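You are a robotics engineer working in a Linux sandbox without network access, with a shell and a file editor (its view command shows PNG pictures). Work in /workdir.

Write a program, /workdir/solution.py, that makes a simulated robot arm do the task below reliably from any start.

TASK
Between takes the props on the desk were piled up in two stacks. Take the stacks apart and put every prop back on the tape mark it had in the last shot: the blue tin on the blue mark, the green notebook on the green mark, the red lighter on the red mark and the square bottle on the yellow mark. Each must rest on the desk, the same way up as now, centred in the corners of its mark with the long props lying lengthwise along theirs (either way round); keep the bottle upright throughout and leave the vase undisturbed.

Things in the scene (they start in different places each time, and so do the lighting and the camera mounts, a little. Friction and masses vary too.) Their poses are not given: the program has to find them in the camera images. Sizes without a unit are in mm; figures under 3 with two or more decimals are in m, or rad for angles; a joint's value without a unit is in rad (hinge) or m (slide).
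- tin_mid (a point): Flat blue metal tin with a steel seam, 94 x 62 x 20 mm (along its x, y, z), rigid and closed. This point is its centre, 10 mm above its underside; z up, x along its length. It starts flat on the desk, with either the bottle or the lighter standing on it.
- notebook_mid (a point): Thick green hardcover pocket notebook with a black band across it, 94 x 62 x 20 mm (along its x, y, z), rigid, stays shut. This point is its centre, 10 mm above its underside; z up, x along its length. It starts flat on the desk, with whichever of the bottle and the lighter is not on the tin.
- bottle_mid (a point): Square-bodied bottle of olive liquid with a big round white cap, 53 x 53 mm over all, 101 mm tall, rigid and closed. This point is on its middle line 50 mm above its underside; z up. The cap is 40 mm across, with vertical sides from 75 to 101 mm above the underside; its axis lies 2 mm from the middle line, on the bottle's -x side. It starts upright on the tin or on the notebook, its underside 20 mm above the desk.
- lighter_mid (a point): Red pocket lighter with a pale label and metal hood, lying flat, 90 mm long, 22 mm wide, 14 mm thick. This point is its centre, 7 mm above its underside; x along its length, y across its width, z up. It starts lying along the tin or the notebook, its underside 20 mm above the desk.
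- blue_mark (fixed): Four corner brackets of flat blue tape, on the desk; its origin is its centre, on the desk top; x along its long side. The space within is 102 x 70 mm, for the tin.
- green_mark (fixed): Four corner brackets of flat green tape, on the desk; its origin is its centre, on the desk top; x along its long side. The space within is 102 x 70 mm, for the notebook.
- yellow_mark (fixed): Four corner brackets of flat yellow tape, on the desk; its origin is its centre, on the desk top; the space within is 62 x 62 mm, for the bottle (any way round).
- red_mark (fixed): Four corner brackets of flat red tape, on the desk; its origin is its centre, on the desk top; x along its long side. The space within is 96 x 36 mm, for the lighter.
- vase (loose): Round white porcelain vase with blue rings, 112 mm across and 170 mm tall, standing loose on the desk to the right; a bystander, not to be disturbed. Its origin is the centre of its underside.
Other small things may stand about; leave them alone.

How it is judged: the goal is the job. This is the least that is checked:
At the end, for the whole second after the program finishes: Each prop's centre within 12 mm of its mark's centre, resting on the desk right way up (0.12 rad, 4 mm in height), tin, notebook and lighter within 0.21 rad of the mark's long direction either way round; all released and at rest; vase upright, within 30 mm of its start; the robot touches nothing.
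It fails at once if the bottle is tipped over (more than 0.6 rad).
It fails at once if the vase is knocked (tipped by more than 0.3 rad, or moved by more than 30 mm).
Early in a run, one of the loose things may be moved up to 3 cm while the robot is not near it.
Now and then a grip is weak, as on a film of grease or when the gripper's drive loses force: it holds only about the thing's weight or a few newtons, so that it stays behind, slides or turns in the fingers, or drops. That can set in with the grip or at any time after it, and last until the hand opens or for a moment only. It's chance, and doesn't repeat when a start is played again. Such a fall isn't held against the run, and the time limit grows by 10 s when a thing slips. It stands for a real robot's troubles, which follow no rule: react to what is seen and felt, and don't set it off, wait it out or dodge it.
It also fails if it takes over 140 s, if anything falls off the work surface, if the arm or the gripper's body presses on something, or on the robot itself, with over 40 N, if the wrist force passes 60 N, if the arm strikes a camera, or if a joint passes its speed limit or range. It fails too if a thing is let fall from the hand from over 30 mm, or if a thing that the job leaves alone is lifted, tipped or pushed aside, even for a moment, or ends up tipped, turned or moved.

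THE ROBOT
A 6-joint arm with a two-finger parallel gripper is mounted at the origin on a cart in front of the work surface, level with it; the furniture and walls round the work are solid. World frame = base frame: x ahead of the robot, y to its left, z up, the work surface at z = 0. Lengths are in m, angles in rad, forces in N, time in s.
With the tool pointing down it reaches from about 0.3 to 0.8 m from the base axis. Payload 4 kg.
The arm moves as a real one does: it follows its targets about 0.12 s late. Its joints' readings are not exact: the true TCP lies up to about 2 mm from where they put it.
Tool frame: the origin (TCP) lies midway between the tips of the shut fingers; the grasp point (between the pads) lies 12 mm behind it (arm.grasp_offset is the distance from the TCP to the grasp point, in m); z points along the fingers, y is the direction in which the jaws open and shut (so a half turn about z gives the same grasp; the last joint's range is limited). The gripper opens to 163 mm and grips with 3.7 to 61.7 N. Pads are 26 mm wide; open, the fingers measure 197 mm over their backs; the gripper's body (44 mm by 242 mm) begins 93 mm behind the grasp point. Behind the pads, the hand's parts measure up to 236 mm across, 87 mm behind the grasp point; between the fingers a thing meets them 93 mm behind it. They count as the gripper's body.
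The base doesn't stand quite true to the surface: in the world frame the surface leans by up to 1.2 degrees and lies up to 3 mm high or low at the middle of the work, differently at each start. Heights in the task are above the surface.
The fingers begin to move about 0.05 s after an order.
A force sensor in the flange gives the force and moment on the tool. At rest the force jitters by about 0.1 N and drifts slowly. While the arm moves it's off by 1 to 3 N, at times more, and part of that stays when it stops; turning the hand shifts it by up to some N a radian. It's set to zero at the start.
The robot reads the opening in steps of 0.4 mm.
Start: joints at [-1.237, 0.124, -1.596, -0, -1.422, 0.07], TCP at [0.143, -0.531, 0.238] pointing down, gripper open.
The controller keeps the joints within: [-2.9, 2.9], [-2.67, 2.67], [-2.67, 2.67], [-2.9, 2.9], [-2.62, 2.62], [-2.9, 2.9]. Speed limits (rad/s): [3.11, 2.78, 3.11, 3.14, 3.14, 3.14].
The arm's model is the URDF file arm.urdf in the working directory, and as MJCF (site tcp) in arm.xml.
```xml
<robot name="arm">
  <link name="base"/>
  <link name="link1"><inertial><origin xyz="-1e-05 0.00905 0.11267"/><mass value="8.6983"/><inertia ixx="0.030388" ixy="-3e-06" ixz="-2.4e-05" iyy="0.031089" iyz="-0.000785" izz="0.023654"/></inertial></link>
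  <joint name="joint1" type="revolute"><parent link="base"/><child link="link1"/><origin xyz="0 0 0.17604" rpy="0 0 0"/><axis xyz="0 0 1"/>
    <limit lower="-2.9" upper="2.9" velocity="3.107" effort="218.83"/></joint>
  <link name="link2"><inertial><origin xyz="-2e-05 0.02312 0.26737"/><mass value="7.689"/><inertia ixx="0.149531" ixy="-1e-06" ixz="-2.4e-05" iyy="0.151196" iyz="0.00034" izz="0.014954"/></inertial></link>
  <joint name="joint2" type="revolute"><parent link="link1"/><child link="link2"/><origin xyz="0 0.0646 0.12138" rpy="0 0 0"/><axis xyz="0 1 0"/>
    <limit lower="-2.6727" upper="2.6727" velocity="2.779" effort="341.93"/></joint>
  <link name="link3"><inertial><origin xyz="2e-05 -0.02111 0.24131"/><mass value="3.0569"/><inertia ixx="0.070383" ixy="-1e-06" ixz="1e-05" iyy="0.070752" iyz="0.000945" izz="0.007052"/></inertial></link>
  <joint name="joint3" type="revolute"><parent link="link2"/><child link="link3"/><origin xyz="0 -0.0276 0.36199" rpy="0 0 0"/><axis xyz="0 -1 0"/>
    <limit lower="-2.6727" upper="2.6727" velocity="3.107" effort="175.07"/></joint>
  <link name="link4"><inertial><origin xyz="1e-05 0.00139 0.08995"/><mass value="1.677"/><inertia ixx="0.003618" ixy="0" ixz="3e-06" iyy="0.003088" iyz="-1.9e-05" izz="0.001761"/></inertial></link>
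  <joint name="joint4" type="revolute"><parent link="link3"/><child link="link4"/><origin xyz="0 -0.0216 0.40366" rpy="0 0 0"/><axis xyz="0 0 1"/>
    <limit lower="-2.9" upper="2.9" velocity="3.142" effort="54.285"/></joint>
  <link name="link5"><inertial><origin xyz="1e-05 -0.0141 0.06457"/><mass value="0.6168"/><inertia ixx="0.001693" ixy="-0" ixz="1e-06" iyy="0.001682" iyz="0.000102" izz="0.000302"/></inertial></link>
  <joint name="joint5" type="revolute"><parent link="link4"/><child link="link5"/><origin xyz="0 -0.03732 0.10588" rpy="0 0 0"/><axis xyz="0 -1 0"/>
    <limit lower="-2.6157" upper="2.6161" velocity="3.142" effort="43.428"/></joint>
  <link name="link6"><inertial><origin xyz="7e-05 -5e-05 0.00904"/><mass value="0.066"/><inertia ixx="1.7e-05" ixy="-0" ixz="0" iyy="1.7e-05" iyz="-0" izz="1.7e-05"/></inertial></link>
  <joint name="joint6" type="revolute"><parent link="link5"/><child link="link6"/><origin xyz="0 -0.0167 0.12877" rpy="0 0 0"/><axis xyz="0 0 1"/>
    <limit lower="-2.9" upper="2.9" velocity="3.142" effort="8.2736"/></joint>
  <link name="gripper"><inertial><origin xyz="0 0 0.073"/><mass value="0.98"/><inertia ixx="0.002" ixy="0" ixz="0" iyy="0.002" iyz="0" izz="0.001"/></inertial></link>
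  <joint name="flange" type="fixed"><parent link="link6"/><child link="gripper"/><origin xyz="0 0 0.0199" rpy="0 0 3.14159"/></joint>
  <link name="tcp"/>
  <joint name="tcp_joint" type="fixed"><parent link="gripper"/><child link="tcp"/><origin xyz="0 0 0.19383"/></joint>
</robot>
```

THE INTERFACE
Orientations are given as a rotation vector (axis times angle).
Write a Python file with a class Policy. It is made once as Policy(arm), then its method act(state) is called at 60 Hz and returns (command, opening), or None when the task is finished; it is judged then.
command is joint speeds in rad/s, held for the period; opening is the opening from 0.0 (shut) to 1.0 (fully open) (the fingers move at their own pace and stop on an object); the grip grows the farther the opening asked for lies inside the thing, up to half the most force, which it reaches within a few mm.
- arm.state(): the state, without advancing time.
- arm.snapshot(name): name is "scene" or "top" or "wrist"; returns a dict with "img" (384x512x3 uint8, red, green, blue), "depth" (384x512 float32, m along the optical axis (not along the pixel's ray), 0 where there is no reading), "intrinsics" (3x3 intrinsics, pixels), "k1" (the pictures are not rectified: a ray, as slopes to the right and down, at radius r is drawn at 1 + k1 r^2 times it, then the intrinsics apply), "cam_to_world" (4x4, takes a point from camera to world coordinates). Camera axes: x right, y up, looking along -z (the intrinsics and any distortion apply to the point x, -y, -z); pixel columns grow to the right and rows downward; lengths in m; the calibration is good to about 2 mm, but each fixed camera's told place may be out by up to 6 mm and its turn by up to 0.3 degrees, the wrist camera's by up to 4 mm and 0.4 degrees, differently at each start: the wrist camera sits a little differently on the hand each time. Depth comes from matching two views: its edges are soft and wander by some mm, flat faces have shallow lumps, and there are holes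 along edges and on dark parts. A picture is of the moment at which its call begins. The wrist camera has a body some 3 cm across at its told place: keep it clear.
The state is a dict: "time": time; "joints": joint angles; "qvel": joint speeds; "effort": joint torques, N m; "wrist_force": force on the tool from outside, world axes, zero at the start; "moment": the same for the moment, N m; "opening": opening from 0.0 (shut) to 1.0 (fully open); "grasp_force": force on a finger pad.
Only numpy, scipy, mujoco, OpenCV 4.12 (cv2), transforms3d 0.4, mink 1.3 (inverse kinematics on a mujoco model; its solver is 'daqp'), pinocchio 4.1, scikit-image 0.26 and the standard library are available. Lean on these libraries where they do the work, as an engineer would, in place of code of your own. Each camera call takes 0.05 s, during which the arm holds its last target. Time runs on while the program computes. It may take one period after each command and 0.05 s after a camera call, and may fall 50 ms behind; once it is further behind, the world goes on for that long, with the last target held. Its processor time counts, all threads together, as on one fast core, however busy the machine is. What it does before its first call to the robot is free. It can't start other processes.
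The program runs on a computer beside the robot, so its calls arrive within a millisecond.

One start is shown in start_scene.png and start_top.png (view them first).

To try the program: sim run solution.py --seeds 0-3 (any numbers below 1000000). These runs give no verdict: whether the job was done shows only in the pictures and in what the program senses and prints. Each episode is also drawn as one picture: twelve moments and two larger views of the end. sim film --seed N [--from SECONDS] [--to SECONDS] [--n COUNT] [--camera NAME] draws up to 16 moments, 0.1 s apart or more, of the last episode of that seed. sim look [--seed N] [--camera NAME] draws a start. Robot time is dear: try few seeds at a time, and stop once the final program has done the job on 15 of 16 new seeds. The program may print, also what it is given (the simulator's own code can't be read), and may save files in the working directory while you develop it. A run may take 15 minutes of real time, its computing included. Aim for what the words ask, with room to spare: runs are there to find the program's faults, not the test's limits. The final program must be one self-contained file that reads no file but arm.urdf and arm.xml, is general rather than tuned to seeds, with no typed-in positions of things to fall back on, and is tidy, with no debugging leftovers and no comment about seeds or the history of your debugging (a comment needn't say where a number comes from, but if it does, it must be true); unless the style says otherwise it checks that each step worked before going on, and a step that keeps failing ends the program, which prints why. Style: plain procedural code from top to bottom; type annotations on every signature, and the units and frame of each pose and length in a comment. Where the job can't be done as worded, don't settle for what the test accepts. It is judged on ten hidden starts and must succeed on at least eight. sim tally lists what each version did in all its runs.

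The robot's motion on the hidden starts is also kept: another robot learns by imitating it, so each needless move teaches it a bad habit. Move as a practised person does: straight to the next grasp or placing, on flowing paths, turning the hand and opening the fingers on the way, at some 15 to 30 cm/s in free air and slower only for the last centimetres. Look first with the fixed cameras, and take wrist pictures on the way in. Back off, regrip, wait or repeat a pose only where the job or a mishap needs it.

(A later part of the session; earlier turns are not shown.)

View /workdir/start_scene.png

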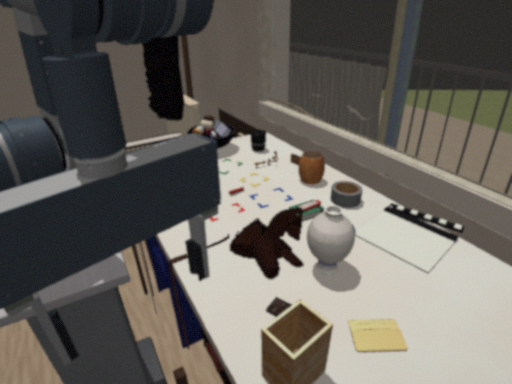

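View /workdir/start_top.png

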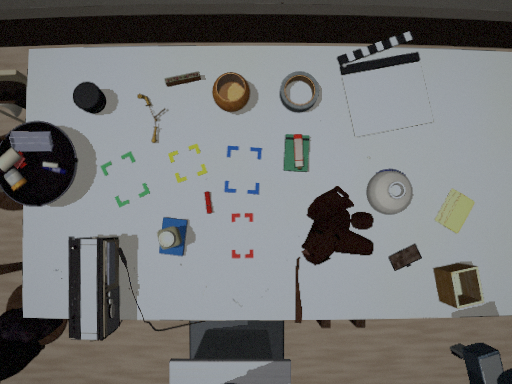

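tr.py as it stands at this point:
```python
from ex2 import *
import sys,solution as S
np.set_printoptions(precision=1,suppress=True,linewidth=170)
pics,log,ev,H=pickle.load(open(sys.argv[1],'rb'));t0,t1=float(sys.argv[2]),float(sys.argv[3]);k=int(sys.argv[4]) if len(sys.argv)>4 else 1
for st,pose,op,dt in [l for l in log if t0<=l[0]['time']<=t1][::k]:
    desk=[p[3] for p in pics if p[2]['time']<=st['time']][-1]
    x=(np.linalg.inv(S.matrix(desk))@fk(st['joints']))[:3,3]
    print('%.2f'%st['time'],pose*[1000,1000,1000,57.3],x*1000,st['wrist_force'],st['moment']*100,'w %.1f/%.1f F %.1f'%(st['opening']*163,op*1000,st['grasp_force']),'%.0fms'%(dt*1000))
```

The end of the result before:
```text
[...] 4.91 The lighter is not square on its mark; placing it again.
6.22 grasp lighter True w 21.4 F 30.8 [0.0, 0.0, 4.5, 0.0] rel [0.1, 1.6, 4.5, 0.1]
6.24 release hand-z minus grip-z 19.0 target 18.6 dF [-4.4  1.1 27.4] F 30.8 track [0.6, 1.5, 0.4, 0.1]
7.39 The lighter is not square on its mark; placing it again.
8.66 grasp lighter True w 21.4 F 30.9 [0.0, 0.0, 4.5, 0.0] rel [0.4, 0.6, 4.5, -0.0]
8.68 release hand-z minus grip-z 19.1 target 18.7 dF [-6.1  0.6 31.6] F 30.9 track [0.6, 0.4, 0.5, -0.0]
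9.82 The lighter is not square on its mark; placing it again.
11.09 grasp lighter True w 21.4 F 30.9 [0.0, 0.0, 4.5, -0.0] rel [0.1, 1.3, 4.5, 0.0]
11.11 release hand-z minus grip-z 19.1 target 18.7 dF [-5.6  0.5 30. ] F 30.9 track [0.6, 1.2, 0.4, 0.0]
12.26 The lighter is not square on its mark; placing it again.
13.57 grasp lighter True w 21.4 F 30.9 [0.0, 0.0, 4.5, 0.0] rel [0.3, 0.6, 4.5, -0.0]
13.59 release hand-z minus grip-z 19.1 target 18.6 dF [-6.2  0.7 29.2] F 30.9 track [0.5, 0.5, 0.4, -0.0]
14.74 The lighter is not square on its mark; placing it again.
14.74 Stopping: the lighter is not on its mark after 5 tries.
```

```bash
cd /workdir; f=$(ls data/r_*|head -1); python tr.py $f 3.0 3.9; python tr.py $f 5.6 6.25 2; sim film --seed 3 --from 13.5 --to 17.6 --n 16 --camera wrist
```

```text
3.00 [463.7 -20.6  54.8  -2.3] [458.6 -32.3  90. ] [1.6 6.6 1.1] [11.  -9.2 10.9] w 40.0/40.0 F 0.0 0ms
3.02 [463.8 -20.6  51.4  -2.3] [460.3 -30.5  86.8] [3.5 7.1 1.4] [ 11.  -12.5  11.5] w 40.0/40.0 F 0.0 1ms
3.03 [463.8 -20.7  48.3  -2.2] [461.6 -29.   83.3] [4.2 7.1 0.8] [ 12.5 -11.7  12.5] w 40.0/40.0 F 0.0 0ms
3.05 [463.8 -20.7  45.4  -2.2] [462.6 -27.7  79.5] [ 2.9  5.8 -0.3] [ 10.1 -10.   11.4] w 40.0/40.0 F 0.0 1ms
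3.07 [463.8 -20.7  42.9  -2.2] [463.4 -26.7  75.7] [ 1.   7.3 -0.5] [10.7 -3.5 12.1] w 40.0/40.0 F 0.0 1ms
3.08 [463.8 -20.7  40.6  -2.2] [464.2 -26.   72. ] [ 2.   7.  -0.8] [10.1 -7.9 11.2] w 40.0/40.0 F 0.0 0ms
3.10 [463.8 -20.7  38.5  -2.2] [464.8 -25.4  68.4] [ 2.4  7.  -0.3] [ 9.8 -8.1 11.4] w 40.0/40.0 F 0.0 0ms
3.12 [463.8 -20.7  36.7  -2.2] [465.1 -25.   64.7] [ 3.9  6.6 -0. ] [ 7.8 -7.4 12.9] w 40.0/40.0 F 0.0 1ms
3.13 [463.8 -20.7  35.   -2.2] [465.4 -24.8  61.3] [1.9 7.2 0.9] [ 7.  -9.2 12.6] w 40.0/40.0 F 0.0 0ms
3.15 [463.8 -20.7  33.5  -2.2] [465.4 -24.7  57.9] [3.2 7.3 0.3] [ 6.4 -7.  12.2] w 40.0/40.0 F 0.0 0ms
3.17 [463.8 -20.7  32.2  -2.2] [465.4 -24.6  54.7] [ 2.2  6.7 -0.3] [ 5.3 -5.  11.3] w 40.0/40.0 F 0.0 0ms
3.18 [463.8 -20.7  31.   -2.2] [465.2 -24.6  51.7] [ 2.2  6.5 -0.7] [ 4.6 -5.6 11.4] w 40.0/40.0 F 0.0 0ms
3.20 [463.8 -20.7  30.   -2.2] [465.  -24.6  49. ] [ 3.5  6.5 -1.3] [ 2.5 -5.6 11.5] w 40.0/40.0 F 0.0 1ms
3.22 [463.8 -20.7  29.   -2.2] [464.7 -24.6  46.5] [ 2.9  7.1 -1.1] [ 3.9 -3.  12.3] w 40.0/40.0 F 0.0 0ms
3.23 [463.8 -20.7  28.2  -2.2] [464.5 -24.6  44.2] [ 2.9  6.8 -1.8] [ 2.1 -2.5 10.8] w 40.0/40.0 F 0.0 0ms
3.25 [463.8 -20.7  27.4  -2.2] [464.4 -24.6  42.2] [ 3.1  7.3 -1.9] [ 3.5 -1.1 11.7] w 40.0/40.0 F 0.0 0ms
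3.27 [463.8 -20.7  26.7  -2.2] [464.3 -24.5  40.4] [ 1.8  6.7 -1. ] [ 3.1 -2.1 10.8] w 40.0/40.0 F 0.0 0ms
3.28 [463.8 -20.7  26.1  -2.2] [464.3 -24.4  38.8] [ 2.3  7.1 -0.8] [ 3.7 -1.5 11.6] w 40.0/40.0 F 0.0 0ms
3.30 [463.8 -20.7  25.6  -2.2] [464.3 -24.3  37.4] [ 1.4  6.4 -0.5] [ 3.4 -1.4 11.1] w 40.0/40.0 F 0.0 0ms
3.32 [463.8 -20.7  25.1  -2.2] [464.5 -24.2  36.3] [ 1.3  6.7 -0.4] [ 3.  -3.  11.4] w 40.0/40.0 F 0.0 0ms
3.33 [463.8 -20.7  24.7  -2.2] [464.7 -24.1  35.2] [ 0.9  6.8 -0.8] [ 3.  -1.4 11.3] w 40.0/40.0 F 0.0 0ms
3.35 [463.8 -20.7  24.3  -2.2] [464.9 -24.   34.4] [ 0.8  6.  -0.4] [ 3.9 -1.7 11.4] w 40.0/40.0 F 0.0 0ms
3.37 [463.8 -20.7  23.9  -2.2] [465.2 -23.9  33.6] [ 1.1  7.  -0.2] [ 3.7 -2.7 11.7] w 40.0/40.0 F 0.0 0ms
3.38 [463.8 -20.7  23.7  -2.2] [465.5 -23.7  32.9] [1.5 6.2 0. ] [ 3.5 -3.1 11.3] w 40.0/40.0 F 0.0 0ms
3.40 [463.8 -20.7  23.4  -2.2] [465.8 -23.6  32.3] [1.8 6.2 0.7] [ 3.7 -3.6 11.2] w 40.0/40.0 F 0.0 0ms
3.42 [463.8 -20.7  23.3  -2.2] [466.1 -23.5  31.8] [2.5 7.1 0.9] [ 3.5 -3.4 12.8] w 40.0/40.0 F 0.0 1ms
3.43 [463.8 -20.7  23.2  -2.2] [466.4 -23.5  31.3] [2.1 6.8 0.7] [ 3.3 -4.  12.5] w 40.0/40.0 F 0.0 0ms
3.45 [463.8 -20.7  23.2  -2.2] [466.6 -23.4  30.8] [1.8 7.  0.9] [ 3.7 -4.  10.8] w 40.0/40.0 F 0.0 1ms
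3.47 [463.8 -20.7  23.2  -2.2] [466.8 -23.3  30.4] [2.2 6.8 0.7] [ 4.9 -4.6 11.9] w 40.0/6.0 F 0.0 0ms
3.48 [463.8 -20.7  23.2  -2.2] [466.9 -23.3  29.9] [2.6 7.1 0.4] [ 4.6 -4.7 11.7] w 40.0/6.0 F 0.0 0ms
3.50 [463.8 -20.7  23.2  -2.2] [467.  -23.3  29.5] [ 2.4  7.2 -0.4] [ 5.4 -3.4 11.9] w 40.0/6.0 F 0.0 0ms
3.52 [463.8 -20.7  23.2  -2.2] [467.  -23.3  29.1] [1.9 7.3 0.1] [ 4.7 -3.8 13. ] w 40.0/6.0 F 0.0 0ms
3.53 [463.8 -20.7  23.2  -2.2] [467.  -23.4  28.8] [ 2.   7.4 -0.3] [ 3.8 -3.5 13.5] w 39.3/6.0 F 0.0 0ms
3.55 [463.8 -20.7  23.2  -2.2] [466.9 -23.5  28.4] [ 3.   7.7 -0.5] [ 4.5 -3.5 13.4] w 37.6/6.0 F 0.0 0ms
3.57 [463.8 -20.7  23.2  -2.2] [466.8 -23.6  28.1] [ 2.4  7.1 -0.7] [ 4.  -3.3 12.6] w 35.8/6.0 F 0.0 0ms
3.58 [463.8 -20.7  23.2  -2.2] [466.6 -23.7  27.8] [ 2.5  7.3 -0.6] [ 3.9 -3.1 13.4] w 33.4/6.0 F 0.0 0ms
3.60 [463.8 -20.7  23.2  -2.2] [466.5 -23.9  27.5] [ 2.9  7.1 -0.7] [ 3.8 -2.6 13.2] w 30.6/6.0 F 0.0 0ms
3.62 [463.8 -20.7  23.2  -2.2] [466.3 -24.1  27.3] [ 3.   6.9 -0.7] [ 3.5 -3.1 12.4] w 27.8/6.0 F 0.0 0ms
3.63 [463.8 -20.7  23.2  -2.2] [466.1 -24.2  27. ] [ 3.   6.8 -0.8] [ 3.7 -2.1 11.7] w 24.9/6.0 F 0.0 1ms
3.65 [463.8 -20.7  23.2  -2.2] [465.9 -24.4  26.8] [ 2.4  5.9 -0.7] [-0.7 -2.4 12.3] w 21.8/6.0 F 0.3 0ms
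3.67 [463.8 -20.7  23.2  -2.2] [465.9 -24.5  26.8] [2.8 8.2 7.9] [28.4  2.3 13.2] w 21.4/6.0 F 30.9 0ms
3.68 [463.8 -20.7  23.2  -2.2] [465.9 -24.6  26.8] [ 2.3 10.  14.5] [68.   6.7 12.4] w 21.4/6.0 F 30.9 0ms
3.70 [463.8 -20.7  23.2  -2.2] [465.9 -24.6  26.8] [ 2.7  9.7 14.3] [67.4 -3.6 12.2] w 21.4/6.0 F 30.9 11ms
3.72 [463.8 -20.7  23.2  -2.2] [465.9 -24.7  26.8] [ 2.7  9.9 14.4] [68.  -5.3 12.4] w 21.4/32.0 F 30.9 3ms
3.73 [463.8 -20.7  23.2  -2.2] [465.9 -24.7  26.8] [ 2.7 10.  14.3] [67.4 -6.2 13.1] w 21.4/32.0 F 30.9 0ms
3.75 [463.8 -20.7  23.2  -2.2] [465.9 -24.7  26.8] [ 3.1 10.1 14.2] [68.  -6.7 12.7] w 21.4/32.0 F 30.9 0ms
3.77 [463.8 -20.7  23.2  -2.2] [465.9 -24.7  26.8] [ 2.7 10.1 14. ] [66.5 -6.3 13.2] w 21.4/32.0 F 30.9 0ms
3.78 [463.8 -20.7  23.2  -2.2] [465.8 -24.7  26.7] [4.2 7.2 0.9] [  2.2 -17.2  12.1] w 22.1/32.0 F 0.0 0ms
3.80 [463.8 -20.7  23.2  -2.2] [465.5 -24.7  26.4] [ 1.1  7.2 -1.8] [ 4.9 12.1 12.4] w 23.9/32.0 F 0.0 0ms
3.82 [463.8 -20.7  23.2  -2.2] [465.6 -24.7  26.5] [ 3.4  7.2 -0.1] [ 4.4 -6.8 13. ] w 25.6/32.0 F 0.0 0ms
3.83 [463.8 -20.7  23.2  -2.2] [465.5 -24.7  26.4] [ 2.7  7.4 -0. ] [ 4.7 -6.8 12.7] w 27.8/32.0 F 0.0 0ms
3.85 [463.8 -20.7  23.2  -2.2] [465.2 -24.8  26.2] [ 1.8  7.3 -1.1] [ 3.3  3.5 12.4] w 28.8/32.0 F 0.0 0ms
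3.87 [463.8 -20.7  23.2  -2.2] [465.2 -24.8  26.2] [ 2.3  7.2 -0.1] [ 4.  -3.4 12.4] w 29.9/32.0 F 0.0 0ms
3.88 [463.8 -20.7  23.3  -2.2] [463.7 -21.   22.3] [2.7 7.  0.3] [ 3.5 -4.6 12.7] w 30.6/32.0 F 0.0 28ms
5.60 [464.3 -19.   32.7  -2.5] [464.7 -20.6  50.5] [ 1.2  7.9 -1.3] [ 3.7 -1.9 11.9] w 40.0/40.0 F 0.0 0ms
5.63 [464.3 -19.   30.4  -2.5] [464.2 -20.6  44.6] [ 2.6  7.2 -0.2] [ 2.4 -2.7 10.6] w 40.0/40.0 F 0.0 0ms
5.67 [464.3 -19.   28.6  -2.5] [463.9 -20.6  39.7] [ 2.3  5.9 -0.9] [ 3.8 -2.6 10.9] w 40.0/40.0 F 0.0 1ms
5.70 [464.3 -19.   27.1  -2.5] [463.8 -20.6  35.8] [ 1.5  5.9 -0.9] [ 1.4 -2.6 10.8] w 40.0/40.0 F 0.0 0ms
5.73 [464.3 -19.   25.9  -2.5] [464.  -20.5  32.8] [1.7 7.4 0.2] [ 1.6 -3.3 11.2] w 40.0/40.0 F 0.0 0ms
5.77 [464.3 -19.   24.9  -2.5] [464.3 -20.3  30.6] [ 2.   6.3 -0.1] [ 2.6 -3.5 10.8] w 40.0/40.0 F 0.0 0ms
5.80 [464.3 -19.   24.2  -2.5] [464.8 -20.   29. ] [ 2.4  6.  -0.3] [ 2.8 -3.2 10.2] w 40.0/40.0 F 0.0 0ms
5.83 [464.3 -19.   23.6  -2.5] [465.3 -19.6  27.9] [2.2 6.3 0. ] [ 3.2 -3.3 11.4] w 40.0/40.0 F 0.0 0ms
5.87 [464.3 -19.   23.4  -2.5] [465.7 -19.2  27.1] [2.1 6.2 0.1] [ 3.8 -2.5 10.8] w 40.0/40.0 F 0.0 0ms
5.90 [464.3 -19.   23.4  -2.5] [466.  -18.8  26.5] [1.4 6.9 0.1] [ 3.7 -3.1 11.5] w 40.0/6.0 F 0.0 0ms
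5.93 [464.3 -19.   23.4  -2.5] [466.1 -18.5  26. ] [1.7 6.9 0.2] [ 4.  -3.2 11. ] w 40.0/6.0 F 0.0 0ms
5.97 [464.3 -19.   23.4  -2.5] [466.1 -18.3  25.6] [0.9 6.8 0.3] [ 3.7 -3.1 11.1] w 39.3/6.0 F 0.0 0ms
6.00 [464.3 -19.   23.4  -2.5] [466.  -18.2  25.2] [0.5 6.1 0.6] [ 3.8 -2.5 10.6] w 35.8/6.0 F 0.0 0ms
6.03 [464.3 -19.   23.4  -2.5] [465.7 -18.1  24.8] [1.5 6.1 0.9] [ 3.5 -2.8 10.7] w 30.6/6.0 F 0.0 0ms
6.07 [464.3 -19.   23.4  -2.5] [465.5 -18.1  24.5] [2.2 6.1 0.9] [-6.2 -3.1 11.7] w 24.9/6.0 F 0.3 0ms
6.10 [464.3 -19.   23.4  -2.5] [465.4 -18.1  24.3] [ 1.3  6.9 11.5] [ 2.6 29.3 11.4] w 21.4/6.0 F 30.9 0ms
6.13 [464.3 -19.   23.4  -2.5] [465.4 -18.1  24.2] [-2.4  8.  30. ] [ 24.5 100.7  10.9] w 21.4/6.0 F 30.9 4ms
6.17 [464.3 -19.   23.9  -2.5] [465.4 -18.1  24.2] [-3.7  7.8 34.1] [ 29.4 120.9  11.2] w 21.4/32.0 F 30.9 0ms
6.20 [464.3 -19.   24.2  -2.5] [465.4 -18.1  24.2] [-3.5  8.2 34.2] [ 29.2 119.5  10.7] w 21.4/32.0 F 30.9 0ms
6.23 [464.3 -19.   24.2  -2.5] [464.8 -18.1  23.6] [-0.9  6.8 -2. ] [ 0.8 22.  11.8] w 23.9/32.0 F 0.0 0ms
picture: /workdir/pics/part_0_3.png
```

View /workdir/pics/part_0_3.png

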